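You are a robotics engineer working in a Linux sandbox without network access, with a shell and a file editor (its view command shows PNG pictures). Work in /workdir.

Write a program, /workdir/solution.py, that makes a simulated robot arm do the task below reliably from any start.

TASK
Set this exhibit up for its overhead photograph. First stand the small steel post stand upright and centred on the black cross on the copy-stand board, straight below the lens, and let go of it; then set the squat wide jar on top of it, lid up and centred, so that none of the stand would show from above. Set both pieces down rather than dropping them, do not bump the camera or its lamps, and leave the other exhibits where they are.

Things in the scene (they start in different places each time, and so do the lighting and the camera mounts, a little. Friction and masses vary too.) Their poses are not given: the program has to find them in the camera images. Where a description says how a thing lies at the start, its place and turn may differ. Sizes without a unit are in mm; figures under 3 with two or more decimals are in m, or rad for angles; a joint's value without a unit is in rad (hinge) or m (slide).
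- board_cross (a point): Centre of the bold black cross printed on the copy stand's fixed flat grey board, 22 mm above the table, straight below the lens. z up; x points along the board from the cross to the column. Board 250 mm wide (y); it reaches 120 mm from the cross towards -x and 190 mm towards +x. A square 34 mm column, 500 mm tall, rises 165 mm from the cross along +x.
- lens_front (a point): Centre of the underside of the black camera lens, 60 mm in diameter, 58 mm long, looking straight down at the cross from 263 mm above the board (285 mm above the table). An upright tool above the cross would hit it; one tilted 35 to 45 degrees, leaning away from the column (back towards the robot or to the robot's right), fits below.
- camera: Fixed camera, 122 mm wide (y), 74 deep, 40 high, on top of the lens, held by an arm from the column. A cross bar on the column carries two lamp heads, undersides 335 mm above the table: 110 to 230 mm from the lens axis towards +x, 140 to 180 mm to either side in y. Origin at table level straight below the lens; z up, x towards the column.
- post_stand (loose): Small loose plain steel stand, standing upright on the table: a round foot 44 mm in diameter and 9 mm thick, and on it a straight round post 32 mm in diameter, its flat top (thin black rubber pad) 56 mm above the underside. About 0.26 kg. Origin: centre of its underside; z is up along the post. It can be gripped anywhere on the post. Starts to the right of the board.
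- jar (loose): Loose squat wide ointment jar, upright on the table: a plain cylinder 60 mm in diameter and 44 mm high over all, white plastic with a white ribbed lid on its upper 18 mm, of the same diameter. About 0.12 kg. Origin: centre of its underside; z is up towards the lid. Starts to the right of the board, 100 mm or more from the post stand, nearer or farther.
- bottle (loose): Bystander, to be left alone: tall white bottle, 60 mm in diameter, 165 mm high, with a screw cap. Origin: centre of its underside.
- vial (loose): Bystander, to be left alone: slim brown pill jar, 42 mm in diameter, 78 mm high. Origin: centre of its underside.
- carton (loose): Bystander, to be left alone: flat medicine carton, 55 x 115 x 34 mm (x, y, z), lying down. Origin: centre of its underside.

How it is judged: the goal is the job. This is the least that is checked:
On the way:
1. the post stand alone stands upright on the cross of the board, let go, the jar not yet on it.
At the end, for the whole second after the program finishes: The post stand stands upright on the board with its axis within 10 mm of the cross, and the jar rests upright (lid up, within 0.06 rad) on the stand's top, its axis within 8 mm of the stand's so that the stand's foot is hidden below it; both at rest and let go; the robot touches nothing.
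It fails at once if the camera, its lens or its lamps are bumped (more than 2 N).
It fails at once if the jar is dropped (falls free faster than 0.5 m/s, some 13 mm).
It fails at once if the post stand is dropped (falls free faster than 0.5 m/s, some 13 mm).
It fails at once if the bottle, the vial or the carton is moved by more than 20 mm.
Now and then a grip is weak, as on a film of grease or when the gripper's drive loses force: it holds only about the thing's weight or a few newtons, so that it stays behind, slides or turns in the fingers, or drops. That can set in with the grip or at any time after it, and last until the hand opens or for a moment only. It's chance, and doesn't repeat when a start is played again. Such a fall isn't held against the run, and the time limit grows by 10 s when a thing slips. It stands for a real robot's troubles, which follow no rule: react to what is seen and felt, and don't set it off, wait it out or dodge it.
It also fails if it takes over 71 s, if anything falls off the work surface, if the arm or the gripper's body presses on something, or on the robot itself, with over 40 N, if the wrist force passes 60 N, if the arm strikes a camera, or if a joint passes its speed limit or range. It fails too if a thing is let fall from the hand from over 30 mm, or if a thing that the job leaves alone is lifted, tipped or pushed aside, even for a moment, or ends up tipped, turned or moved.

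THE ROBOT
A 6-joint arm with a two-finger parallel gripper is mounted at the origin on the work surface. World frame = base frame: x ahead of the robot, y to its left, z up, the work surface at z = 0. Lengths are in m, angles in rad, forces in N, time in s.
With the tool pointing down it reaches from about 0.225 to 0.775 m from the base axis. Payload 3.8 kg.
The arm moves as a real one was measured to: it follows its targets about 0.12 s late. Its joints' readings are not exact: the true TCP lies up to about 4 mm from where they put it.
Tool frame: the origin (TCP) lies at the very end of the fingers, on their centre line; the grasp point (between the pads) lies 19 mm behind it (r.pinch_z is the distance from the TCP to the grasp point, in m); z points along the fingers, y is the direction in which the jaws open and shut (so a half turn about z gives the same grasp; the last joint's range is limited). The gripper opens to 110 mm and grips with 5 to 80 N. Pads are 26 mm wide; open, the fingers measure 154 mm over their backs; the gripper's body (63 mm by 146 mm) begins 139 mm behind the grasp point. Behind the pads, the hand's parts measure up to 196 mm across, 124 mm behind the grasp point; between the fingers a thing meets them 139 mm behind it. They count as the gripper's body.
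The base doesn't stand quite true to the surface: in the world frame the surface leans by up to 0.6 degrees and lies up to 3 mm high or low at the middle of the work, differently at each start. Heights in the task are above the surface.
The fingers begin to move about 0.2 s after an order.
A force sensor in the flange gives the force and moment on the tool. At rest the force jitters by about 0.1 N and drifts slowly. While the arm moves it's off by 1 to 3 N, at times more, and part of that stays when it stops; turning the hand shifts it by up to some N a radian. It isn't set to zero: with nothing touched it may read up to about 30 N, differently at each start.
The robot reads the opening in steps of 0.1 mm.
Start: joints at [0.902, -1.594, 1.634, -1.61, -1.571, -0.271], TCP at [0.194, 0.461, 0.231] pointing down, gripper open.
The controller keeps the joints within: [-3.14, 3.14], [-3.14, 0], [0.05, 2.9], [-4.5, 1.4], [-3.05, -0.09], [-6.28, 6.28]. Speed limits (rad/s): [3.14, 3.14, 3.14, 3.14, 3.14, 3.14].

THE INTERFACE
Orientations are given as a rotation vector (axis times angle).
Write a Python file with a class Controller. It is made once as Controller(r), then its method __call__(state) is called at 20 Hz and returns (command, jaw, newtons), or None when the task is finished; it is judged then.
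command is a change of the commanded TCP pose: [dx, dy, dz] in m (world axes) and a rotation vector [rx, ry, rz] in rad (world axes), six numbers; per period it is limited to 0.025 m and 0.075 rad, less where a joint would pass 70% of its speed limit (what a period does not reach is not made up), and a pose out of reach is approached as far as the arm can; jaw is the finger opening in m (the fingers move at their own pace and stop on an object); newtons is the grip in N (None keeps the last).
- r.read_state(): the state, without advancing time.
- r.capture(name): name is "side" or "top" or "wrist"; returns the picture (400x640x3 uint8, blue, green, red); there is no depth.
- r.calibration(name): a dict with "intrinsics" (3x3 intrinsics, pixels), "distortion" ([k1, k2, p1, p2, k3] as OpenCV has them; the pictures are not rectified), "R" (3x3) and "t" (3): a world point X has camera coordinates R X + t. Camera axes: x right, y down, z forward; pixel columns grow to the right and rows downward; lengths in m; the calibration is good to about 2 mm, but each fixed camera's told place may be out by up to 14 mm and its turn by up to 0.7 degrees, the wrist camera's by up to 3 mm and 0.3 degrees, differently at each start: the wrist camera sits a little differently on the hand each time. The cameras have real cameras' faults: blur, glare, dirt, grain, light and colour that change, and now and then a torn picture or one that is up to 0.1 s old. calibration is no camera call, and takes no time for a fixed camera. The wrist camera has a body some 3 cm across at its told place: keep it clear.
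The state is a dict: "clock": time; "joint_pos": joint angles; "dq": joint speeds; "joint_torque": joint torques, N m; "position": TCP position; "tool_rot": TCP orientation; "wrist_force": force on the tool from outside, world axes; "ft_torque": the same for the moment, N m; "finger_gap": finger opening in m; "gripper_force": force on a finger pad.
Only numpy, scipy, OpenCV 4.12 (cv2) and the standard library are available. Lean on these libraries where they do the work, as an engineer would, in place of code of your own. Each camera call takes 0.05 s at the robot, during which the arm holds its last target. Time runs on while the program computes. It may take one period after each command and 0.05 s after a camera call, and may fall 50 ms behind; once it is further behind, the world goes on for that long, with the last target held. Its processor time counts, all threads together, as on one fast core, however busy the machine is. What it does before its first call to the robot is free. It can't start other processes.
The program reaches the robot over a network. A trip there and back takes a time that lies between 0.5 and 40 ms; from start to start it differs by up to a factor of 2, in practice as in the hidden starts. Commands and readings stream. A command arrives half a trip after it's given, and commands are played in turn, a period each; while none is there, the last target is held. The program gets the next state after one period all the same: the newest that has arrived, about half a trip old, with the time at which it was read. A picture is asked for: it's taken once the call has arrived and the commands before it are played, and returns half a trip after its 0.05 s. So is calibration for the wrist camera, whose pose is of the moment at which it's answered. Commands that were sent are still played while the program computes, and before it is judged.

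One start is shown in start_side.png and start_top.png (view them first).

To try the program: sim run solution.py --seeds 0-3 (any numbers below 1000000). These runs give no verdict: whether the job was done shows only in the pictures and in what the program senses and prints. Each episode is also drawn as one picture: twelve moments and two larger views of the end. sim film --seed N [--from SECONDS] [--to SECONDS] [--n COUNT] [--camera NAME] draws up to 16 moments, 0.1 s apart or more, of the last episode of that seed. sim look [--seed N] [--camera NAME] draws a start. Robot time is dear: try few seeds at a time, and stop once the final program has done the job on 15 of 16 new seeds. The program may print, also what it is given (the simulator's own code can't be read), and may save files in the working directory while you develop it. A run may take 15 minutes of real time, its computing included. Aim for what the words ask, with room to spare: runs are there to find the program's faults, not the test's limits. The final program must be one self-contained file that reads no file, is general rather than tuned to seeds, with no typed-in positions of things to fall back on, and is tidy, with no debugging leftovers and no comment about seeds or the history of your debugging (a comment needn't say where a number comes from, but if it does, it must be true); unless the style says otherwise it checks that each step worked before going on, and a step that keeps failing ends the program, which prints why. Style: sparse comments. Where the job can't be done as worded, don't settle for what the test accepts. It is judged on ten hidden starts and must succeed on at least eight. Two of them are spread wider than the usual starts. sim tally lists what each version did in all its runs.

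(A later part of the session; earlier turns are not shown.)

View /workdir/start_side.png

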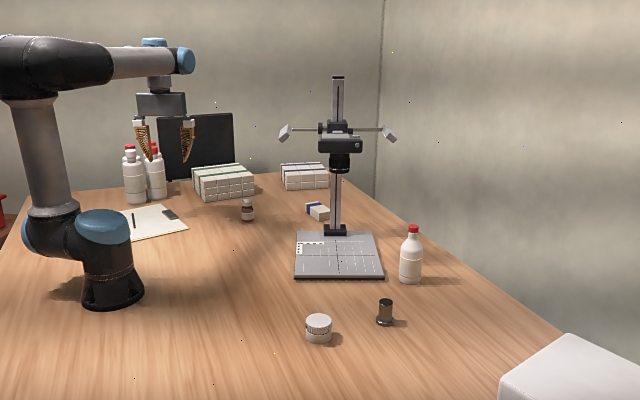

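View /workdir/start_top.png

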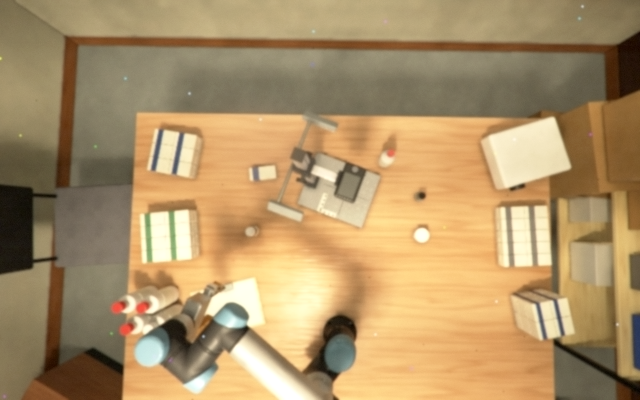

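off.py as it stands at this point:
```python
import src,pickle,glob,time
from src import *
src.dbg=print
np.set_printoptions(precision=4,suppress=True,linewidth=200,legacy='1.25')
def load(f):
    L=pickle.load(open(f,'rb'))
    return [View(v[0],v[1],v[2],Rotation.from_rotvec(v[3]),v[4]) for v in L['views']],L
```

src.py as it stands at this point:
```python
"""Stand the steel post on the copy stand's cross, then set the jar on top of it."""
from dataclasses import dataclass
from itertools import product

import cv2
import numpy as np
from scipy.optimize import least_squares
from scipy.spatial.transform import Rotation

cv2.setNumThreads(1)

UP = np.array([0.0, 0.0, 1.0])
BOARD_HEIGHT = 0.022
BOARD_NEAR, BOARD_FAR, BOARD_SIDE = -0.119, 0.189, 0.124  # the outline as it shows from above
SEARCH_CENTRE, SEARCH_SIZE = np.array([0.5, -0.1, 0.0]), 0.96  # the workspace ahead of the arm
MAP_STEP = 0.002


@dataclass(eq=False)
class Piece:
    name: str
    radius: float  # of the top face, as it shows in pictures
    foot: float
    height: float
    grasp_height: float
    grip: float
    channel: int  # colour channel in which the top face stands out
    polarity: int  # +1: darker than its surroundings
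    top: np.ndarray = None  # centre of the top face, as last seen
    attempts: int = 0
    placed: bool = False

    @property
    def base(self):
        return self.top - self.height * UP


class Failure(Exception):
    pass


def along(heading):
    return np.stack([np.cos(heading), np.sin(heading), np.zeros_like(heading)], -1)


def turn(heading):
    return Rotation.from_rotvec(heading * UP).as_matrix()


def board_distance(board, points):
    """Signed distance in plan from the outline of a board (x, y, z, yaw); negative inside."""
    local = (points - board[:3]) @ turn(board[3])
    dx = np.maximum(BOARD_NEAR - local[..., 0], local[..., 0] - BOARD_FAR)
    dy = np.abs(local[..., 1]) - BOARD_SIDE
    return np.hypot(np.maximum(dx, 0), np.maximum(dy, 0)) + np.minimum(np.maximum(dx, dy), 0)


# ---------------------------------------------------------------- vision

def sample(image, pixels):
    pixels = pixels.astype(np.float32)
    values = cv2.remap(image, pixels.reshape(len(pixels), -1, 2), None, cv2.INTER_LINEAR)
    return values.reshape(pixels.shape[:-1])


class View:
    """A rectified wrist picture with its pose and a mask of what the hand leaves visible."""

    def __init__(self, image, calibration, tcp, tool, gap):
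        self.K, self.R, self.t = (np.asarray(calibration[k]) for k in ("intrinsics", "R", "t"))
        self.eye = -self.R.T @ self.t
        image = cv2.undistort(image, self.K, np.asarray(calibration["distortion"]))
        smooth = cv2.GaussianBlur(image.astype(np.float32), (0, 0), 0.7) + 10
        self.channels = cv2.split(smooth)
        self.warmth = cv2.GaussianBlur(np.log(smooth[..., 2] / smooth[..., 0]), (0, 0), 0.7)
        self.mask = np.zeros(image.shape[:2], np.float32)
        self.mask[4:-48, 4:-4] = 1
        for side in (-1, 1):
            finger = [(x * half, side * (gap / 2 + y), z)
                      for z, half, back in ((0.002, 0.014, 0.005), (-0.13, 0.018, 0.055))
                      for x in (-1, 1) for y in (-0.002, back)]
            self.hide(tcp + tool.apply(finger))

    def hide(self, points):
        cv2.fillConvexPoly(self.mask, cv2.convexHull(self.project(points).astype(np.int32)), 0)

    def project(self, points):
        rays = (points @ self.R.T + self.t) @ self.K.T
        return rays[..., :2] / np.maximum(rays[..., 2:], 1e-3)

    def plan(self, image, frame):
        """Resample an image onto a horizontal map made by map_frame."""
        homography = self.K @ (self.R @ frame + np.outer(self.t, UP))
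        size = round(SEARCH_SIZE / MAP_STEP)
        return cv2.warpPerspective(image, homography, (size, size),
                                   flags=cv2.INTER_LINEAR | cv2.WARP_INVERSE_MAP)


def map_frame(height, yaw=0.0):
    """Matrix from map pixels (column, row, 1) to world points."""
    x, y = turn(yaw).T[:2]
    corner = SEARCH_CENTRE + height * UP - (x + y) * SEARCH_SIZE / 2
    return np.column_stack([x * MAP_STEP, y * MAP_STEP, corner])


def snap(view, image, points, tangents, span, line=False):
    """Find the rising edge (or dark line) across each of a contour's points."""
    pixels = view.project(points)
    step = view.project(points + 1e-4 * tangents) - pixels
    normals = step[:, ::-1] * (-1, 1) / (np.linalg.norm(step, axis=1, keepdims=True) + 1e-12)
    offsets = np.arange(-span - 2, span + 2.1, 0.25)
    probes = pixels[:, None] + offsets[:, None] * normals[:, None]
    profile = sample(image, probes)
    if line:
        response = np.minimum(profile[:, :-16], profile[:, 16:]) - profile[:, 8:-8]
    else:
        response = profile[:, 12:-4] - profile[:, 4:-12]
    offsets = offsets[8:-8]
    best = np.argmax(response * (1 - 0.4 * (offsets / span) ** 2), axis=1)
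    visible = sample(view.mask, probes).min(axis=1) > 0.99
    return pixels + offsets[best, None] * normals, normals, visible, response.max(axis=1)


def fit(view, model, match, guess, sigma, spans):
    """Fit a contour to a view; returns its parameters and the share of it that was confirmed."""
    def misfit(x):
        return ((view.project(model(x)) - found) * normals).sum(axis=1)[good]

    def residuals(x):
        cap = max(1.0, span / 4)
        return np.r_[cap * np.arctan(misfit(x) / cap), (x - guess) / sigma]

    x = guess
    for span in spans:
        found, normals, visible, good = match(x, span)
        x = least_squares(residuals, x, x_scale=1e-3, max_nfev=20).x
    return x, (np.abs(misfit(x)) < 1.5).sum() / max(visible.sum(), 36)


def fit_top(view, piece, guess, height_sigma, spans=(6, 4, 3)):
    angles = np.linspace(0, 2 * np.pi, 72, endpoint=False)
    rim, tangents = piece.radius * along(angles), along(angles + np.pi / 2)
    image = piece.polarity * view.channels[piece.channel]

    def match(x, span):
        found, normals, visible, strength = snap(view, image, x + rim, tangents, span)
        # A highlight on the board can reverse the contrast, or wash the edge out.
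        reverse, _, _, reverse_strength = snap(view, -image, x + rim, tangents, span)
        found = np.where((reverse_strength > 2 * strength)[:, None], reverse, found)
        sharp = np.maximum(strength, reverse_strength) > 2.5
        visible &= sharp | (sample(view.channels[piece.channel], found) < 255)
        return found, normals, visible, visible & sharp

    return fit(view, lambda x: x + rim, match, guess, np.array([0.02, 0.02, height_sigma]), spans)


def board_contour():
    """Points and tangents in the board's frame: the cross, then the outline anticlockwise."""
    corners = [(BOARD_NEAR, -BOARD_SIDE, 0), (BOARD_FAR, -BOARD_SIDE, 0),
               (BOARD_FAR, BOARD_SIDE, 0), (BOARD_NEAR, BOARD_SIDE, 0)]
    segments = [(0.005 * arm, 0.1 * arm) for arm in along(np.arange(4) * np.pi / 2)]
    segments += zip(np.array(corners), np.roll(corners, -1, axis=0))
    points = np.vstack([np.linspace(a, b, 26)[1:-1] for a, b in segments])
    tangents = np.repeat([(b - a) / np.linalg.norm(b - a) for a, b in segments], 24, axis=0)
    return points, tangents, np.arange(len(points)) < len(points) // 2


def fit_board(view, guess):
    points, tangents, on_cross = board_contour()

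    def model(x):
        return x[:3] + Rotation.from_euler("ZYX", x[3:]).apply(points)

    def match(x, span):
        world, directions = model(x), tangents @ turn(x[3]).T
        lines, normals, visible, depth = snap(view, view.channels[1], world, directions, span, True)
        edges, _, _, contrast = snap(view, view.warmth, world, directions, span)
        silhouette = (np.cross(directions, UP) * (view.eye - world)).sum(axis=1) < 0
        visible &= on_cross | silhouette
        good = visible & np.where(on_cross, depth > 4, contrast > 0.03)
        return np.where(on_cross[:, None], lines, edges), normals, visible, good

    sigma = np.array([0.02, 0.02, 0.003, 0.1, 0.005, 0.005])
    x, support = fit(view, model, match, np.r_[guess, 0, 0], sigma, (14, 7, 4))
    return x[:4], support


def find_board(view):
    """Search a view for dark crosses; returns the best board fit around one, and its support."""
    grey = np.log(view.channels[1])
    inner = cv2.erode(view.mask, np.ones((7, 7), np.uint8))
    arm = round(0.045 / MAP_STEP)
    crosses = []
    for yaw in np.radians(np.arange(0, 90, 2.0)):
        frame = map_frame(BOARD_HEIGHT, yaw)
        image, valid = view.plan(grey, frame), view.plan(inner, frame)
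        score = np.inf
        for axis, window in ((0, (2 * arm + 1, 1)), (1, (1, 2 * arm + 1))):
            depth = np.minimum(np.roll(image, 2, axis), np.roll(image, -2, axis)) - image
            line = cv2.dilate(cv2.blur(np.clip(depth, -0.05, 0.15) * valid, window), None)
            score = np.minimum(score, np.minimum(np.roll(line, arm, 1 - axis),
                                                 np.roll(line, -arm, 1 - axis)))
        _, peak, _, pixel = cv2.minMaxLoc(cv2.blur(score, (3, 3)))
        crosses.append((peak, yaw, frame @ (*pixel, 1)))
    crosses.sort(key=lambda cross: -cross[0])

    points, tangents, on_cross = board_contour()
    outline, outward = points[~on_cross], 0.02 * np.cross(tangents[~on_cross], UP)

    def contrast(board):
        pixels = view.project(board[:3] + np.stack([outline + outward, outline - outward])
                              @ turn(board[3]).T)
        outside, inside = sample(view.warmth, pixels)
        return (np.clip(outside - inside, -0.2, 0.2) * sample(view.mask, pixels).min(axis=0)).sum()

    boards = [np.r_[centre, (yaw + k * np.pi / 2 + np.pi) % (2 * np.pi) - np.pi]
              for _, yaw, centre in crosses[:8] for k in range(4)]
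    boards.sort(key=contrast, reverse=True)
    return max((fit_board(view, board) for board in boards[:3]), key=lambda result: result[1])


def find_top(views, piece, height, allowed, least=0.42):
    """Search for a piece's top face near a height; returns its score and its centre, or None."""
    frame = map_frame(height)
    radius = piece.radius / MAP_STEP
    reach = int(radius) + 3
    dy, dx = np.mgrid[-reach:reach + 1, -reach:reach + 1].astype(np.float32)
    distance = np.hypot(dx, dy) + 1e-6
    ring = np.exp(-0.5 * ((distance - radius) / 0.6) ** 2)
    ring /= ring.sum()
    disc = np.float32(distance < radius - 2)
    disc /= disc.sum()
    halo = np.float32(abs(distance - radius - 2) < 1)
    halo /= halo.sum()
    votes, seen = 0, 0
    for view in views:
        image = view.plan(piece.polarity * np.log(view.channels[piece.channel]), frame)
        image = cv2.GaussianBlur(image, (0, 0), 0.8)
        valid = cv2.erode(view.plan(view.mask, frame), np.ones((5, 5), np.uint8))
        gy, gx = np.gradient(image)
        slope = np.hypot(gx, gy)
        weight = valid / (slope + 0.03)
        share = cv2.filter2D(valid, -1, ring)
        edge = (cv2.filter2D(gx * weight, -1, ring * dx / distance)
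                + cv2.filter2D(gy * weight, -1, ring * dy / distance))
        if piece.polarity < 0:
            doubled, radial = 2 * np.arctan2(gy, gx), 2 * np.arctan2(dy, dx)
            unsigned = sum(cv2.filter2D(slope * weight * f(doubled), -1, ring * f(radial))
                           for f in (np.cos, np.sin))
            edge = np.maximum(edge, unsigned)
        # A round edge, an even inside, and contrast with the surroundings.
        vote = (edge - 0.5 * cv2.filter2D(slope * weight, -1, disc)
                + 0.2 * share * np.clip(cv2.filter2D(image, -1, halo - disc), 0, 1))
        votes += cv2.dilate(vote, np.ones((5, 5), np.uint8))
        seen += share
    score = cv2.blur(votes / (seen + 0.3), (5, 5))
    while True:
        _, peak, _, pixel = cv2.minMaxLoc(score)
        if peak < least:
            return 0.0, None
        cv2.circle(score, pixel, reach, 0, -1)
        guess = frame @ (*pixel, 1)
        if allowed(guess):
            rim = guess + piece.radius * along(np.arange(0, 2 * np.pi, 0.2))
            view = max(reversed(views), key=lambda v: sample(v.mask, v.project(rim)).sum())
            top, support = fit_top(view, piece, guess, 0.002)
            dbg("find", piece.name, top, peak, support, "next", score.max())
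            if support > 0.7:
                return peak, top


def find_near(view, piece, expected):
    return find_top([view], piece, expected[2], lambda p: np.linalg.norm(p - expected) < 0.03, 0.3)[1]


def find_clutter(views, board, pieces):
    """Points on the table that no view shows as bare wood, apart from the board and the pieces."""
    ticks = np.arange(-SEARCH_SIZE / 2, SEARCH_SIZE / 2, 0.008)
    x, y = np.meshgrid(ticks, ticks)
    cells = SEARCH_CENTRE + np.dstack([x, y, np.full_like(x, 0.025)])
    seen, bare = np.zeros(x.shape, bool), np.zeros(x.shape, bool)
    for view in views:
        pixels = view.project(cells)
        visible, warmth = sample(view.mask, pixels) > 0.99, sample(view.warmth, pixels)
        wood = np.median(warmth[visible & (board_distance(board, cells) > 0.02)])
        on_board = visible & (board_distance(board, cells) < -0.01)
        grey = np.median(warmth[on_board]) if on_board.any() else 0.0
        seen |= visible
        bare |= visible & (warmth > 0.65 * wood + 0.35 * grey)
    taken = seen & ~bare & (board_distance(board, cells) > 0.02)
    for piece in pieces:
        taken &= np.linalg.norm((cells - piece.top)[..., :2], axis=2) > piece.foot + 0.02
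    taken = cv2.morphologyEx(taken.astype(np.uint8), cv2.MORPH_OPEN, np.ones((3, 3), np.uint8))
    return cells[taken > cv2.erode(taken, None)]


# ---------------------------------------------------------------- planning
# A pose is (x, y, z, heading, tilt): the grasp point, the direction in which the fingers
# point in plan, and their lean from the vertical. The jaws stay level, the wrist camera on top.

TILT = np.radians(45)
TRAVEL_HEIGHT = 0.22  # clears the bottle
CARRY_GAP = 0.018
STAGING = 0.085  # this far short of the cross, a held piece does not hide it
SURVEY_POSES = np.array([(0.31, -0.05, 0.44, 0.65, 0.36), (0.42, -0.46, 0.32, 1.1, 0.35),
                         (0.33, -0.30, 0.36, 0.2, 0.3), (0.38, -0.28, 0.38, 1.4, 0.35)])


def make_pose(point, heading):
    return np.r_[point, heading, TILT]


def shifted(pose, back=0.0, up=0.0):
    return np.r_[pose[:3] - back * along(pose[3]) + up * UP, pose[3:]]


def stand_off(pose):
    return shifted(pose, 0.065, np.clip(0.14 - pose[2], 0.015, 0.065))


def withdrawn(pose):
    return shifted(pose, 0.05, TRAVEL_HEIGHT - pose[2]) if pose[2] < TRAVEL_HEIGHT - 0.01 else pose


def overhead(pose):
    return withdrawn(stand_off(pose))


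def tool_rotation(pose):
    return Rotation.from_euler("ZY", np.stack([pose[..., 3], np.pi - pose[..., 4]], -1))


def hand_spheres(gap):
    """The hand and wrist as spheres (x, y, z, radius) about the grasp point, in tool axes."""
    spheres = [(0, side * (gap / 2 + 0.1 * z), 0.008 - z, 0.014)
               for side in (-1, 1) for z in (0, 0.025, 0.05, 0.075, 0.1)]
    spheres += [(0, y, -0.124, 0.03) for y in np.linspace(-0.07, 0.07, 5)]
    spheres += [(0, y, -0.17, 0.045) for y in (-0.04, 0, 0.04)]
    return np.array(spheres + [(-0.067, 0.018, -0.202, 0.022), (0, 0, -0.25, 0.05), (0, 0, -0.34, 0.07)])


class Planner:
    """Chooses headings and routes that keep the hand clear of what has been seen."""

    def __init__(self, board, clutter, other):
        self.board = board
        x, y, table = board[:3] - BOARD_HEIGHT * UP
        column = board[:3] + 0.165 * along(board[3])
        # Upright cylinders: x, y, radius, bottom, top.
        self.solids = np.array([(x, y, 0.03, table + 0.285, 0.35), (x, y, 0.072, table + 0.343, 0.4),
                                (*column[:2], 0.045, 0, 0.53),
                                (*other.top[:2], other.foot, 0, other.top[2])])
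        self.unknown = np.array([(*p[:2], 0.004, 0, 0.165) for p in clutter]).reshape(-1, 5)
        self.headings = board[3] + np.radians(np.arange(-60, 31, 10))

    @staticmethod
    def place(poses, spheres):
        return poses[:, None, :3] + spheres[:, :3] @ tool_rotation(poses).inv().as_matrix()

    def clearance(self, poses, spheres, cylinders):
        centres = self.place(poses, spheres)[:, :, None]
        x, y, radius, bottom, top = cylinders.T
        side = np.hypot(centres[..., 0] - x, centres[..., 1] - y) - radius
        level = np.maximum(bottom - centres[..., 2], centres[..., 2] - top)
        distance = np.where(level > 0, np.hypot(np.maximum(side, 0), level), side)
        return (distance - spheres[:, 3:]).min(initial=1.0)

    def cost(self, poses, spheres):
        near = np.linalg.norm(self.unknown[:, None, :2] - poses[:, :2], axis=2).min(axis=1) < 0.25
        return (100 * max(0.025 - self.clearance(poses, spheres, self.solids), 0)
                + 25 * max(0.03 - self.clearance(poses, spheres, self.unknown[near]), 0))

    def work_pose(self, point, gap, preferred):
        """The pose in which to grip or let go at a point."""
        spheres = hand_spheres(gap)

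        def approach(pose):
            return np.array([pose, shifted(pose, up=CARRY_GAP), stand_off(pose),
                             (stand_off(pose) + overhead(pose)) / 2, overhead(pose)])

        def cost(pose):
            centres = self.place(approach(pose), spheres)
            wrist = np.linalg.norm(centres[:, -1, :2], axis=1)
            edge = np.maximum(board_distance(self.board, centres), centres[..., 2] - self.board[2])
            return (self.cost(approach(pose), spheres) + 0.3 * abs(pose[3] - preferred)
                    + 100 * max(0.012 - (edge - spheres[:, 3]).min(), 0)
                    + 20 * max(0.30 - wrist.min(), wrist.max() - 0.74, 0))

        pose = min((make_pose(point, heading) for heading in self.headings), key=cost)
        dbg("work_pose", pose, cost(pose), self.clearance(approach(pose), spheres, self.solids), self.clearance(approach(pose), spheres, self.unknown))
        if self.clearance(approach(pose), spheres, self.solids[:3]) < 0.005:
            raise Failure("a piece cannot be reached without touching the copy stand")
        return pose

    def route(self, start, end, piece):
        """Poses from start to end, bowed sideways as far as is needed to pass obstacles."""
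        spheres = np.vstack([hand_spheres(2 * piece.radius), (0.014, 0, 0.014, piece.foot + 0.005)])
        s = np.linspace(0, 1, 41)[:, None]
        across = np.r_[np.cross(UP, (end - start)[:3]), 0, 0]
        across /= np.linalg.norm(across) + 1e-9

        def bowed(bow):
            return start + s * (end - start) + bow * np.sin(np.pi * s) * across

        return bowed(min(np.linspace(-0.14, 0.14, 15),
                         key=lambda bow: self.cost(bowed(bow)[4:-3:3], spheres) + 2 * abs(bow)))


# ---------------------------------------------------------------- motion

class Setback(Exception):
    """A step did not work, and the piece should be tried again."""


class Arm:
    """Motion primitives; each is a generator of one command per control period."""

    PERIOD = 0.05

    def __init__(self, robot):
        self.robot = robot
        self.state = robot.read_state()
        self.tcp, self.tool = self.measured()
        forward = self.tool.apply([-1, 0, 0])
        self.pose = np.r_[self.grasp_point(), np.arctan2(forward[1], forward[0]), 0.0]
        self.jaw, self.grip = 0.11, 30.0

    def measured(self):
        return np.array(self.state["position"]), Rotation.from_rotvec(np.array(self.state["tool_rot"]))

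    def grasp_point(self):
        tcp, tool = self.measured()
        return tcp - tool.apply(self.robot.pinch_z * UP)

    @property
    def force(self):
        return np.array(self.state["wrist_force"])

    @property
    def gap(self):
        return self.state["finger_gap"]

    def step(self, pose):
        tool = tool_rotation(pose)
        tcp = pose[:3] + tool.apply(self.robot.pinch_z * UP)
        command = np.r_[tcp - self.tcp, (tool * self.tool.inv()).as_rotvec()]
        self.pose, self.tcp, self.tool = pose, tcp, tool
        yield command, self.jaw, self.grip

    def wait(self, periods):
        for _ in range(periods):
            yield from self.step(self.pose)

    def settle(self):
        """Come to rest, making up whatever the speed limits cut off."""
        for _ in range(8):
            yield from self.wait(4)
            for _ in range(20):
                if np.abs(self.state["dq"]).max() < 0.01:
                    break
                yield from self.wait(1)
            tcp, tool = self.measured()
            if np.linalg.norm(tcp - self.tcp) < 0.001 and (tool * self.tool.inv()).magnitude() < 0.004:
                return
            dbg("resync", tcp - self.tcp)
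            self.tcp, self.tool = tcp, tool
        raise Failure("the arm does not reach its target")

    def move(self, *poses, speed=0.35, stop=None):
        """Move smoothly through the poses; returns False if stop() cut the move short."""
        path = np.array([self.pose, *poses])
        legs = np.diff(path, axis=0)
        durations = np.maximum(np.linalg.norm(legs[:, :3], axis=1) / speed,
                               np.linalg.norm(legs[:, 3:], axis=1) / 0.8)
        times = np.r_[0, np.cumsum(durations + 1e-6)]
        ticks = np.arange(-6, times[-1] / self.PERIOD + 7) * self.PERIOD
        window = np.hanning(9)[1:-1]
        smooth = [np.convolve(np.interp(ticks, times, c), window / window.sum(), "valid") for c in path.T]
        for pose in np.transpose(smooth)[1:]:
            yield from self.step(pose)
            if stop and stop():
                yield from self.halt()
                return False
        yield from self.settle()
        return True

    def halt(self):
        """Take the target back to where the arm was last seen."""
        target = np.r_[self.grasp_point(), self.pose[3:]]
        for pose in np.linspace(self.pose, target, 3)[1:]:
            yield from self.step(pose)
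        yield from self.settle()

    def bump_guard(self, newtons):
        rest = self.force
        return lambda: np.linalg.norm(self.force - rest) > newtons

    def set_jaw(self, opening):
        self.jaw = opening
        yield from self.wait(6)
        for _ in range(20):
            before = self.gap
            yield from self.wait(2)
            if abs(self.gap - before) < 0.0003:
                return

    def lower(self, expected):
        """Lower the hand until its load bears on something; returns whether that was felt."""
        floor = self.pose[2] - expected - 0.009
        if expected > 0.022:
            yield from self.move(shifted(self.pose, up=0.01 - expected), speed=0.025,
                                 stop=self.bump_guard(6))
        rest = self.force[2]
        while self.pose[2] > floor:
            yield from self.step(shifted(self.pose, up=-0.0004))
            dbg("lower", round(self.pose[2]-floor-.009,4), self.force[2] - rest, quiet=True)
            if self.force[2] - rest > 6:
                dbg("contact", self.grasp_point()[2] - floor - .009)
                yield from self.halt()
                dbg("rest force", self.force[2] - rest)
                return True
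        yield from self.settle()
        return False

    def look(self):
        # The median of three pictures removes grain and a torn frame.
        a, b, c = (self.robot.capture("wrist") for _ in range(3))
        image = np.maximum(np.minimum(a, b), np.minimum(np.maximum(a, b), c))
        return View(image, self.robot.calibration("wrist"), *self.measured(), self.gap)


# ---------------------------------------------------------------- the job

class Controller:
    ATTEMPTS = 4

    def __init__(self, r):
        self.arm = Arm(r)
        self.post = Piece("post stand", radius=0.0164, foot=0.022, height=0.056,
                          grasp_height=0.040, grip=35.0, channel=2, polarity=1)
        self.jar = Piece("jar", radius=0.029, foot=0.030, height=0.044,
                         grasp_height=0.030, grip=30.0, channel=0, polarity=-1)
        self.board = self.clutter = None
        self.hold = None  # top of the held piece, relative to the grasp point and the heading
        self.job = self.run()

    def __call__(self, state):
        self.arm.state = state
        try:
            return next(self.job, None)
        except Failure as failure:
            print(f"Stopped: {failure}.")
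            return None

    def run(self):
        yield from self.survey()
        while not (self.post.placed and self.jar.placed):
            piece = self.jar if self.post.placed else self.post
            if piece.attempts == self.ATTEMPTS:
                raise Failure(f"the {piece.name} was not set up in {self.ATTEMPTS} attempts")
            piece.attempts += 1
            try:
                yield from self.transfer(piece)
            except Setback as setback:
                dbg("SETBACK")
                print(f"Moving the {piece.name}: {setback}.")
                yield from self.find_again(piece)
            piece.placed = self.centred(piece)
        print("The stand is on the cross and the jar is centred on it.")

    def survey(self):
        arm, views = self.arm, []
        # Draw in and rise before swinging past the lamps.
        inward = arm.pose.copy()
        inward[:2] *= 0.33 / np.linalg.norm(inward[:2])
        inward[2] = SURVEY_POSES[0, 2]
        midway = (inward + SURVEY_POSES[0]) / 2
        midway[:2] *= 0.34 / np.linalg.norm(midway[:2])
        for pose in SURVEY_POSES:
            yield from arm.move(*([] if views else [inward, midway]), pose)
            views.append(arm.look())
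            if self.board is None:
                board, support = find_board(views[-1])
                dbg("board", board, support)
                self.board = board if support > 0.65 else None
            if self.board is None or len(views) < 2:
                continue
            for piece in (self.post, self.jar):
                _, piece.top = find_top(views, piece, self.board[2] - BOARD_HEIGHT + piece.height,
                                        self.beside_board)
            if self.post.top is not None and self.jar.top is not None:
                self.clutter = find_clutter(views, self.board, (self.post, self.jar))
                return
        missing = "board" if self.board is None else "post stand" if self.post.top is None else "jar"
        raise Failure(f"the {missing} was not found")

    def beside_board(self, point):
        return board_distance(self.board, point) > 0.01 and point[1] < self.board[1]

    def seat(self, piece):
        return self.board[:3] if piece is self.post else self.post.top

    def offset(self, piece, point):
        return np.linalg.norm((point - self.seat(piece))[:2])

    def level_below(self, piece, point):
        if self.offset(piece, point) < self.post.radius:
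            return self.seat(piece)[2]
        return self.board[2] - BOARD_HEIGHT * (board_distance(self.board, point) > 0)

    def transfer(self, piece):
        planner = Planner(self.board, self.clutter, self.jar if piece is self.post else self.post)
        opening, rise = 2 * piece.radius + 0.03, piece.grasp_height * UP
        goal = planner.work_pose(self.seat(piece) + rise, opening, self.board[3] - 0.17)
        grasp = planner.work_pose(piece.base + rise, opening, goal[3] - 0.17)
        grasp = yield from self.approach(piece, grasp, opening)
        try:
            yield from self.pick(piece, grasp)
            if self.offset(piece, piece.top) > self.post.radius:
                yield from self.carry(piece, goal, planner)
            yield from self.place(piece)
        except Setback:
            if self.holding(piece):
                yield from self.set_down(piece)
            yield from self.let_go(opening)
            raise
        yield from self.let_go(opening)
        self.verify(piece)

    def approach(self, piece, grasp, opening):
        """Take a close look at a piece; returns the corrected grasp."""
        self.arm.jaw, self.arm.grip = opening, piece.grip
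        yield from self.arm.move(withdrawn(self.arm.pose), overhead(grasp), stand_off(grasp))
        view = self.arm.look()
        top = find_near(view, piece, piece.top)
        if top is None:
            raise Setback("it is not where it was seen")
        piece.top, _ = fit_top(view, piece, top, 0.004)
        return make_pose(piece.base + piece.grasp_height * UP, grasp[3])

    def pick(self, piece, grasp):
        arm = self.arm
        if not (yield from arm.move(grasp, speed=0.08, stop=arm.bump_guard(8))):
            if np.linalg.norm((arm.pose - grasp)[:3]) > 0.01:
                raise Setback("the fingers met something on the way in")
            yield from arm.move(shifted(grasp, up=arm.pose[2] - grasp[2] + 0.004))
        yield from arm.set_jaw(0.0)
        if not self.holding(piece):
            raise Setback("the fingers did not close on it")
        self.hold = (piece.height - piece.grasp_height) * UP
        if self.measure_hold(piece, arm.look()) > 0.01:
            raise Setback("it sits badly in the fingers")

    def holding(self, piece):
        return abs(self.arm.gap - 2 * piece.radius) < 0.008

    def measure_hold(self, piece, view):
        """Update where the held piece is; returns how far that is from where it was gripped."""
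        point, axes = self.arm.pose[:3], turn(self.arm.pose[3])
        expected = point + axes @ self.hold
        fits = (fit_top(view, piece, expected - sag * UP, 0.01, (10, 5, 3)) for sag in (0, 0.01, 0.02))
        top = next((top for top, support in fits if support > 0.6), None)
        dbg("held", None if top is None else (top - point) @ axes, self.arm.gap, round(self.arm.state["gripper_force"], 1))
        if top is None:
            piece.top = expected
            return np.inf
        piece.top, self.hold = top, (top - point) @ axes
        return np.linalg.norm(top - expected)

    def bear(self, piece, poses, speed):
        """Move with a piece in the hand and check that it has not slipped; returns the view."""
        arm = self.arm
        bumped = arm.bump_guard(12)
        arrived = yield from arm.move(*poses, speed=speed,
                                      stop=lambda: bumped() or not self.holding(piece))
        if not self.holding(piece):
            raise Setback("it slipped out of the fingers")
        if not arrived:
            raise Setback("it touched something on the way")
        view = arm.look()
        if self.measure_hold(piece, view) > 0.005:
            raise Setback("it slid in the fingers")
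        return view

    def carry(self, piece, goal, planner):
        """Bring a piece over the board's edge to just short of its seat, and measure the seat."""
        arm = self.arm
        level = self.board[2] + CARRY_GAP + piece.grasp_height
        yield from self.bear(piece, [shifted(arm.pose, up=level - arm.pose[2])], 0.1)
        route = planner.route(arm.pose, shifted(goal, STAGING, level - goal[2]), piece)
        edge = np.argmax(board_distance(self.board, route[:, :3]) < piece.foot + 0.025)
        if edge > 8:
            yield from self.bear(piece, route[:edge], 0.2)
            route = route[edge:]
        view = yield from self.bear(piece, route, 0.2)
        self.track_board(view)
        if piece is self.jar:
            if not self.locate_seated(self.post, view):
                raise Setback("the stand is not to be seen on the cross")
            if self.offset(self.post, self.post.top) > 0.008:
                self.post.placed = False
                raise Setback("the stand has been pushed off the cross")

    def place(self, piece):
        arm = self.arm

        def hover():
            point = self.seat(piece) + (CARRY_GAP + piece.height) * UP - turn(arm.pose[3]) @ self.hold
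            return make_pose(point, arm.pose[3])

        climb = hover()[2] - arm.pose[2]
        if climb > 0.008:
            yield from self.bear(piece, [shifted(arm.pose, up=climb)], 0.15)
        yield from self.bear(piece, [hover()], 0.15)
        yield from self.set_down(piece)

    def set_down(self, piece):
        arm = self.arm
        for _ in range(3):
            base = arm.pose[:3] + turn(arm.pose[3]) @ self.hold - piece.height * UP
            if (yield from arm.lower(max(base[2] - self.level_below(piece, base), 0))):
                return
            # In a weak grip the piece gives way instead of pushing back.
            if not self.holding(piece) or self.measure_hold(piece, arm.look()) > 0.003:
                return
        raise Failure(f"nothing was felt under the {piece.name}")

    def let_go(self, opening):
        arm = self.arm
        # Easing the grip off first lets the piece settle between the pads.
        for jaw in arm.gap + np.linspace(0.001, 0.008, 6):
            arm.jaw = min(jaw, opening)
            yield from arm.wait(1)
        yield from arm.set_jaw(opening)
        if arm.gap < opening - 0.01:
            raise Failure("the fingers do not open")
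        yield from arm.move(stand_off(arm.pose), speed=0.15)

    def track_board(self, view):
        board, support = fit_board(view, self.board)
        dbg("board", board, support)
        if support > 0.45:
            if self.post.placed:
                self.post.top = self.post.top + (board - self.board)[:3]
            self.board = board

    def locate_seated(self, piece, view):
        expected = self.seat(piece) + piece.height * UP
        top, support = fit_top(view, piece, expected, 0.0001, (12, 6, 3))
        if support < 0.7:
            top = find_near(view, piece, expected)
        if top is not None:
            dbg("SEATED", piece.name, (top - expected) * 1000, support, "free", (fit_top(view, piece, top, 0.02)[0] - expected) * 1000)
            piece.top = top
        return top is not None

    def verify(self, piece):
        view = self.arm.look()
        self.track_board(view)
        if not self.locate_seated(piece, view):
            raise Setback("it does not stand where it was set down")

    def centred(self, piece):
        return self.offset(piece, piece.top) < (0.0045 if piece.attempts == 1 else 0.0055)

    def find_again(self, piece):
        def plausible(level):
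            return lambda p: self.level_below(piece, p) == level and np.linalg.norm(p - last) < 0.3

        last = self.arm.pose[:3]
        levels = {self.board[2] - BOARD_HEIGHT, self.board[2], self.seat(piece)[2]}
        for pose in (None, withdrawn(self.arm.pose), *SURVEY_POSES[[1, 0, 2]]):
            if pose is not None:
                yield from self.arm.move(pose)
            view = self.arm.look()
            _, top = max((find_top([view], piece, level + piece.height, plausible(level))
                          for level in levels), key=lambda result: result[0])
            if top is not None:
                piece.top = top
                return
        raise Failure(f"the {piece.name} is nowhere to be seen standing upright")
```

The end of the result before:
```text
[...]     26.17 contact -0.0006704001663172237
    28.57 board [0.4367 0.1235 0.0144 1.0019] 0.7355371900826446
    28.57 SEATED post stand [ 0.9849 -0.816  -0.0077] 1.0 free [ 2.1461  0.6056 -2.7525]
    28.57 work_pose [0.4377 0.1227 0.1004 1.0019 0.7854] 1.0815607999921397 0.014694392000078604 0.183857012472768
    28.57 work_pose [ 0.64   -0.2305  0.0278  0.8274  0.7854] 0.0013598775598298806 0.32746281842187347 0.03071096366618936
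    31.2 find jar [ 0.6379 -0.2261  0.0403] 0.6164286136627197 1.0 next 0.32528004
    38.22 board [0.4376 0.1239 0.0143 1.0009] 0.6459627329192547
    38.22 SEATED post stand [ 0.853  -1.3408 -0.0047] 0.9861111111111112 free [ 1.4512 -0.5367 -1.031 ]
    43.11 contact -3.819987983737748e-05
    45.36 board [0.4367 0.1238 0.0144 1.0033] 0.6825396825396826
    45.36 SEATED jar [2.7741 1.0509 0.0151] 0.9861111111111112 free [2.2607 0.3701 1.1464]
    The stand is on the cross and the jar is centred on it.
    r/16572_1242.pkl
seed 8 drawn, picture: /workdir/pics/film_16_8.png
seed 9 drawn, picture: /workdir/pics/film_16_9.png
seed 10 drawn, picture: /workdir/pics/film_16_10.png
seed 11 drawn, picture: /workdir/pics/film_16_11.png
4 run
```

```bash
cd /workdir; grep -A32 "seed 10" o.txt | grep held | tail -5; grep -A12 "seed 11:" o.txt | grep held; cat > t4.py <<'E'
from off import *
src.dbg=lambda *a,**k:None
L=pickle.load(open('r/16572_1242.pkl','rb'))
for s in L['states']:
    if 9.4<s['clock']<11.5: print(round(s['clock'],2),s['position'],round(s['finger_gap'],4),round(s['gripper_force'],1),s['wrist_force'])
P=[Piece('post',.0164,.022,.056,.04,30,2,1),Piece('jar',.029,.030,.044,.03,30,0,-1)]
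for f in sorted(glob.glob('r/*')):
    V,L=load(f); b=[l for l in L['log'] if l[1]=='board'][0][2]
    for p in P:
        out=[]
        def al(g):
            import sys
            pk=sys._getframe(1).f_locals['peak']
            out.append((round(pk,2),g[:2].round(2).tolist(),round(board_distance(b,g),2),round(max(fit_top(v,p,g,.002)[1] for v in V[:2]),2))); return False
        find_top(V[:2],p,b[2]-.022+p.height,al,.38); print(p.name,out)
E
python3 t4.py; sim film --seed 11 --from 10 --to 13.5 --n 12 --camera wrist
```

```text
    14.14 held [-0.002   0.002   0.0184] 0.028424 35.0
    15.47 held [-0.0022  0.0021  0.0185] 0.028424 35.0
    25.96 held [-0.0001  0.002   0.0141] 0.05712 30.0
    27.14 held [-0.0001  0.002   0.0138] 0.05712 30.0
    29.62 held [-0.0007  0.0021  0.0083] 0.056984 30.0
    9.6 held [-0.001  -0.0012  0.0171] 0.029376 35.0
9.45 [ 0.5378 -0.3232  0.0206] 0.0294 35.0 [-15.7837   2.528  -14.3086]
9.5 [ 0.5378 -0.3232  0.0205] 0.0294 35.0 [-15.4777   4.9947 -12.8565]
9.55 [ 0.5378 -0.3233  0.0205] 0.0294 35.0 [-15.9121   5.6821 -12.704 ]
9.6 [ 0.5378 -0.3232  0.0205] 0.0294 35.0 [-15.7      5.3775 -12.6248]
9.88 [ 0.5378 -0.3233  0.0206] 0.0301 11.4 [-15.7723   5.2954 -12.6879]
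9.93 [ 0.5378 -0.3233  0.0206] 0.0301 11.4 [-15.868    5.3823 -13.2769]
9.98 [ 0.5377 -0.3232  0.0208] 0.0301 11.4 [-15.5833   5.3545 -13.6305]
10.03 [ 0.5377 -0.3232  0.0214] 0.0301 11.4 [-16.0228   5.8009 -13.9434]
10.08 [ 0.5377 -0.3232  0.023 ] 0.0301 11.4 [-14.8104   5.959  -14.2594]
10.13 [ 0.5377 -0.3231  0.0255] 0.0301 11.4 [-14.3511   5.8398 -14.2873]
10.18 [ 0.5377 -0.3231  0.029 ] 0.0299 11.4 [-15.0287   5.3232 -14.0056]
10.23 [ 0.5377 -0.3231  0.0333] 0.0298 11.4 [-14.5423   5.5877 -14.3619]
10.28 [ 0.5377 -0.3231  0.038 ] 0.0295 11.4 [-14.6307   6.0891 -13.9978]
10.33 [ 0.5377 -0.3232  0.0428] 0.0292 11.4 [-14.9421   6.9409 -15.1094]
10.38 [ 0.5377 -0.3232  0.0477] 0.0286 11.4 [-15.5509   6.788  -14.7548]
10.43 [ 0.5378 -0.3232  0.0523] 0.0256 10.4 [-14.1502   8.0618 -13.0182]
10.48 [ 0.5379 -0.3232  0.0564] 0.0092 0.0 [-15.1857   6.0621 -12.4512]
10.53 [ 0.5379 -0.3234  0.0594] 0.0033 0.0 [-15.3164   6.3514 -12.5474]
10.58 [ 0.538  -0.3235  0.0608] 0.0011 0.0 [-15.3524   5.277  -11.5033]
10.63 [ 0.538  -0.3235  0.0599] 0.0004 0.0 [-15.6474   5.2143 -12.4899]
10.68 [ 0.5379 -0.3233  0.0582] 0.0004 0.0 [-15.3305   5.4718 -13.01  ]
10.73 [ 0.5379 -0.3232  0.0571] 0.0004 0.0 [-14.8249   4.9178 -13.5936]
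10.78 [ 0.5379 -0.3232  0.0567] 0.0004 0.0 [-15.0313   4.7758 -13.3896]
10.83 [ 0.5379 -0.3232  0.0565] 0.0004 0.0 [-15.0271   5.1787 -12.9025]
10.88 [ 0.5379 -0.3232  0.0564] 0.0004 0.0 [-15.2372   5.0943 -12.7236]
10.93 [ 0.5379 -0.3232  0.0564] 0.0004 0.0 [-14.6441   4.89   -13.0137]
10.98 [ 0.5379 -0.3232  0.0564] 0.0004 0.0 [-15.1425   5.175  -12.8766]
11.03 [ 0.5379 -0.3232  0.0564] 0.0004 0.0 [-14.8032   5.1021 -12.7359]
11.08 [ 0.5379 -0.3232  0.0564] 0.001 0.0 [-14.8262   4.9734 -13.1737]
11.13 [ 0.5379 -0.3232  0.0564] 0.0019 0.0 [-15.0136   5.0366 -12.8372]
11.18 [ 0.5379 -0.3232  0.0564] 0.0033 0.0 [-15.2453   5.1376 -12.8556]
11.23 [ 0.5379 -0.3232  0.0564] 0.0046 0.0 [-14.8875   4.7817 -12.9255]
11.28 [ 0.5379 -0.3232  0.0564] 0.006 0.0 [-14.9215   4.5321 -12.9916]
11.33 [ 0.5379 -0.3232  0.0564] 0.0073 0.0 [-15.1716   5.0978 -13.0048]
11.38 [ 0.5379 -0.3233  0.0564] 0.0128 0.0 [-15.0009   4.962  -12.7717]
11.43 [ 0.5379 -0.3232  0.0564] 0.0282 0.0 [-15.0649   4.878  -12.5965]
11.48 [ 0.5379 -0.3232  0.0564] 0.0469 0.0 [-15.0278   4.8443 -12.859 ]
post [(0.67, [0.54, -0.34], 0.22, 1.0)]
jar [(0.68, [0.51, -0.17], 0.06, 1.0), (0.4, [0.47, 0.35], 0.2, 0.53)]
post [(0.68, [0.44, -0.41], 0.43, 1.0), (0.4, [0.76, -0.16], 0.19, 0.68)]
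jar [(0.65, [0.5, -0.17], 0.19, 1.0)]
post [(0.61, [0.53, -0.34], 0.29, 1.0), (0.47, [0.75, -0.15], 0.28, 0.71), (0.41, [0.66, 0.2], 0.02, 0.0)]
jar [(0.66, [0.64, -0.23], 0.24, 1.0), (0.48, [0.53, 0.35], 0.05, 0.61)]
post [(0.69, [0.56, -0.34], 0.31, 1.0)]
jar [(0.65, [0.39, -0.36], 0.42, 0.97)]
post [(0.64, [0.62, -0.16], 0.13, 1.0)]
jar [(0.65, [0.44, -0.25], 0.2, 1.0)]
post [(0.73, [0.58, -0.24], 0.19, 1.0), (0.45, [0.56, 0.18], -0.07, 0.62), (0.38, [0.68, 0.17], 0.04, 0.0)]
jar [(0.68, [0.47, -0.23], 0.2, 1.0), (0.41, [0.6, 0.27], 0.02, 0.64)]
picture: /workdir/pics/part_0_11.png
```

View /workdir/pics/part_0_11.png

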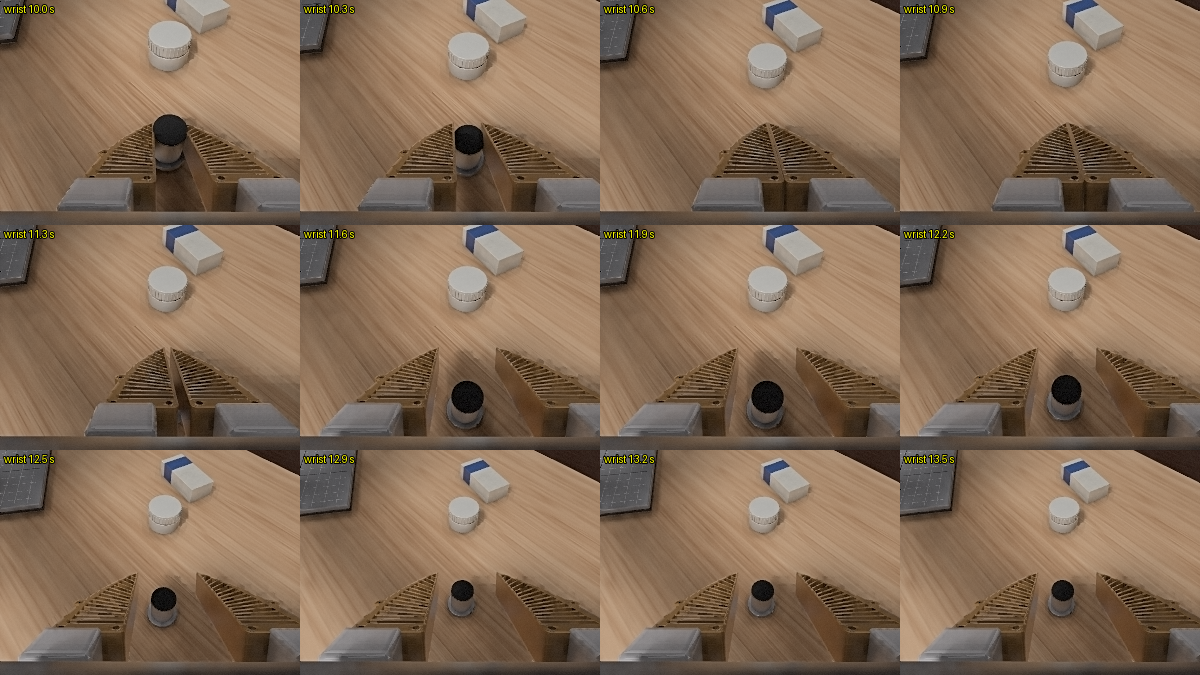

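```bash
cd /workdir; python3 - <<'E'
s=open('src.py').read()
def rep(a,b):
    global s
    assert s.count(a)==1,a
    s=s.replace(a,b)
rep('''        yield from arm.set_jaw(0.0)
        if not self.holding(piece):
            raise Setback("the fingers did not close on it")
''','''        yield from arm.set_jaw(2 * piece.radius - 0.012)
        if not self.holding(piece):
            raise Setback("the fingers did not close on it")
        # With little travel left, the fingers cannot flick a piece that slips out of them.
        arm.jaw = arm.gap - 0.004
''')
rep("return abs(self.arm.gap - 2 * piece.radius) < 0.008","return self.arm.jaw + 0.0015 < self.arm.gap < 2 * piece.radius + 0.008")
a=s.index("    def bear(");b=s.index("    def carry(")
s=s[:a]+'''    def bear(self, piece, poses, speed):
        """Move with a piece in the hand and check that it has not slipped; returns the view."""
        arm = self.arm
        bumped = arm.bump_guard(12)
        # A weak grip ends a lift at once; a level move goes on to its end, where the ground is flat.
        lifting = np.allclose(poses[-1][:2], arm.pose[:2])
        arrived = yield from arm.move(*poses, speed=speed, stop=lambda: (
            bumped() or not self.holding(piece) or (lifting and arm.grip_is_weak)))
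        if not self.holding(piece):
            raise Setback("it slipped out of the fingers")
        view = arm.look()
        if self.measure_hold(piece, view) > 0.005:
            raise Setback("it slid in the fingers")
        if arm.grip_is_weak:
            raise Setback("the grip lost force")
        if not arrived:
            raise Setback("a knock or a falter in the grip cut the move short")
        return view

'''+s[b:]
rep('''    def step(self, pose):''','''    @property
    def grip_is_weak(self):
        return self.state["gripper_force"] < 0.6 * self.grip

    def step(self, pose):''')
rep("returns how far that is from where it was gripped","returns how far it has moved in the hand")
rep("allowed, least=0.42):","allowed, least):")
rep("            if support > 0.7:\n                return peak","            if support > 0.8:\n                return peak")
rep("self.beside_board)\n","self.beside_board, 0.52 if len(views) < len(SURVEY_POSES) else 0.42)\n")
rep("plausible(level))\n","plausible(level), 0.38)\n")
open('src.py','w').write(s)
E
cat > injA.py <<'E'
_sd=Controller.set_down
def _s(s,piece):
    if piece.attempts==1: yield from s.arm.move(s.arm.pose+[.005,-.005,0,0,0],speed=.05)
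    yield from _sd(s,piece)
Controller.set_down=_s
E
cat > injB.py <<'E'
_pl=Controller.place
def _s(s,piece):
    if piece.attempts==1: raise Setback("injected")
    yield from _pl(s,piece)
Controller.place=_s
E
cat src.py hooks.py injA.py > devA.py; cat src.py hooks.py injB.py > devB.py; sim run devA.py --seeds 3 | grep -v "rest force\|work_pose"; sim run devB.py --seeds 7 | grep -v "held \[\|rest force"
```

```text
seed 3: ran (57.44 s, 1.2 s of it while the program computed)
  peaks (forces smoothed over 0.04 s; joint_speed as a share of its limit): {'wrist_N': 12.07, 'joint_speed': 0.57}
  printed:
    2.54 board [0.4749 0.0998 0.0222 1.2264] 0.9024390243902439
    4.93 find post stand [ 0.5873 -0.2463  0.0557] 0.7171004414558411 0.9722222222222222 next 0.4514704
    4.93 find jar [ 0.4709 -0.2335  0.0431] 0.6755349040031433 1.0 next 0.40540278
    7.02 find post stand [ 0.5863 -0.2447  0.0551] 0.7035474181175232 1.0 next 0.3184973
    9.52 held [ 0.0001 -0.      0.0164] 0.029376 35.0
    10.1 held [0.0001 0.0001 0.0164] 0.028424 35.0
    11.18 contact -0.00017403906424407443
    13.53 SETBACK
    Moving the post stand: a knock or a falter in the grip cut the move short.
    13.53 find post stand [ 0.5915 -0.2498  0.0552] 0.6992418766021729 1.0 next 0.3256854
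    15.2 find post stand [ 0.5918 -0.2495  0.0546] 0.6964428424835205 1.0 next 0.3280853
    17.7 held [-0.      0.0001  0.0167] 0.028424 35.0
    18.88 held [-0.0001  0.0002  0.0164] 0.028424 35.0
    20.56 held [0.0001 0.0002 0.0161] 0.028424 35.0
    21.98 held [-0.0002  0.0001  0.0168] 0.028424 35.0
    21.98 board [0.4768 0.0996 0.0186 1.2275] 0.8670886075949367
    23.37 held [-0.0003  0.0001  0.0167] 0.028424 35.0
    25.89 contact 0.0007800929018807277
    28.24 board [0.4761 0.0997 0.0185 1.2286] 0.7603305785123967
    28.24 SEATED post stand [1.1933 0.322  0.0027] 0.9583333333333334 free [ 0.904  -0.1323  0.8031]
    30.68 find jar [ 0.4701 -0.2326  0.0401] 0.6865628361701965 1.0 next 0.304712
    33.2 held [-0.0002 -0.      0.0142] 0.05712 30.0
    34.38 held [-0.0002  0.      0.0142] 0.05712 30.0
    35.91 held [-0.0001 -0.      0.0139] 0.05712 30.0
    37.18 held [0.0001 0.     0.0135] 0.05712 30.0
    37.18 board [0.4772 0.0998 0.0183 1.2285] 0.6770186335403726
    37.18 SEATED post stand [1.1619 0.3944 0.0044] 0.9305555555555556 free [ 0.7333 -0.2291  0.7836]
    38.32 held [-0.     -0.      0.0138] 0.05712 30.0
    39.69 held [-0.0001 -0.0001  0.014 ] 0.05712 30.0
    43.07 contact -0.0005984146394611197
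    45.32 board [0.4759 0.0997 0.0191 1.2283] 0.6666666666666666
    45.32 SEATED jar [ 6.6464 -5.5516 -0.0233] 0.8611111111111112 free [ 7.9691 -3.4402 -3.7006]
    46.7 find jar [0.4849 0.0967 0.1153] 0.33841320872306824 0.9861111111111112 next 0.30492267
    49.02 held [-0.0028 -0.0003  0.0182] 0.05712 30.0
    49.91 held [-0.0028 -0.0002  0.0178] 0.05712 30.0
    50.73 held [-0.0028 -0.0002  0.0179] 0.05712 30.0
    53.57 contact -0.0013351774075130909
    55.82 board [0.4759 0.0996 0.0188 1.2272] 0.696
    55.82 SEATED jar [ 0.4146 -0.1364 -0.0218] 0.8194444444444444 free [ 1.5952  1.8794 -3.6066]
    The stand is on the cross and the jar is centred on it.
    r/17028_754.pkl
seed 3 drawn, picture: /workdir/pics/film_17_3.png
1 run
seed 7: ran (60.27 s, 1.4 s of it while the program computed)
  peaks (forces smoothed over 0.04 s; joint_speed as a share of its limit): {'wrist_N': 10.05, 'joint_speed': 0.57}
  printed:
    2.55 board [0.6651 0.1056 0.0218 1.0809] 1.0
    4.88 find post stand [ 0.5209 -0.2034  0.0556] 0.6830304861068726 1.0 next 0.34140828
    4.88 find jar [ 0.3864 -0.1797  0.0442] 0.7700939774513245 1.0 next 0.41553333
    4.88 work_pose [0.6651 0.1056 0.0618 0.9063 0.7854] 0.0013598775598298806 0.04675095747556173 0.15881301113102486
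    4.88 work_pose [ 0.5209 -0.2034  0.0396  0.7318  0.7854] 0.0013598775598298806 0.050190495400940616 0.2277122605483605
    7.02 find post stand [ 0.519  -0.2015  0.0552] 0.6470965147018433 0.9722222222222222 next 0.3255603
    13.38 board [0.6644 0.1072 0.0247 1.0842] 0.8404907975460123
    15.77 contact -0.0018652566327785596
    18.12 SETBACK
    Moving the post stand: injected.
    18.12 find post stand [0.612  0.0386 0.0801] 0.6288295984268188 0.9861111111111112 next 0.41339615
    18.12 work_pose [0.6644 0.1072 0.0647 0.9096 0.7854] 0.0013598775598298806 0.04675095747556172 0.16027113571482232
    18.12 work_pose [0.612  0.0386 0.0641 0.7351 0.7854] 0.0013598775598298806 0.10888939488377064 0.17746823738537978
    19.86 find post stand [0.6114 0.039  0.0802] 0.5756126046180725 0.9861111111111112 next 0.38207242
    24.18 board [0.6643 0.107  0.0249 1.0852] 0.8404907975460123
    27.92 contact -0.0014147928244365709
    30.27 board [0.6635 0.1069 0.0253 1.0864] 0.7603305785123967
    30.27 SEATED post stand [ 1.3019  0.6169 -0.0069] 0.9861111111111112 free [ 2.4554  1.8001 -2.4554]
    30.27 work_pose [0.6648 0.1075 0.1113 0.9118 0.7854] 1.1201899808015212 0.013811698967583087 0.16308529888285314
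    30.27 work_pose [ 0.3864 -0.1797  0.0302  0.7373  0.7854] 0.0013598775598298806 0.3579733526485096 0.35092543906237494
    32.87 find jar [ 0.385  -0.1784  0.0415] 0.6834805011749268 1.0 next 0.46336287
    39.6 board [0.6642 0.1073 0.0246 1.0838] 0.6645962732919255
    39.6 SEATED post stand [ 1.4785  0.2864 -0.0027] 0.9722222222222222 free [ 1.8646  0.7029 -0.5743]
    42.6 contact -0.0017318830545114735
    44.95 SETBACK
    Moving the jar: injected.
    44.95 find jar [0.6122 0.0399 0.0676] 0.6610680818557739 1.0 next 0.43875682
    44.95 work_pose [0.6657 0.1076 0.1106 0.9092 0.7854] 1.1147019132324125 0.013866579643274174 0.16266387374937394
    44.95 work_pose [0.6122 0.0399 0.0536 0.7347 0.7854] 0.2646671910115881 0.04881662901115853 0.17784323893196094
    46.86 find jar [0.6126 0.0409 0.066 ] 0.6069106459617615 1.0 next 0.33838278
    51.3 board [0.6641 0.1072 0.0247 1.0838] 0.6770186335403726
    51.3 SEATED post stand [ 1.3705  0.2997 -0.0038] 0.9722222222222222 free [ 1.9715  0.891  -0.8252]
    56.49 contact -0.001401218402080703
    58.69 board [0.6632 0.1068 0.0256 1.0862] 0.6850393700787402
    58.69 SEATED jar [ 0.7184 -0.7164 -0.0276] 0.9722222222222222 free [ 1.7323  0.383  -2.0115]
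    The stand is on the cross and the jar is centred on it.
    r/17088_447.pkl
seed 7 drawn, picture: /workdir/pics/film_18_7.png
1 run
```

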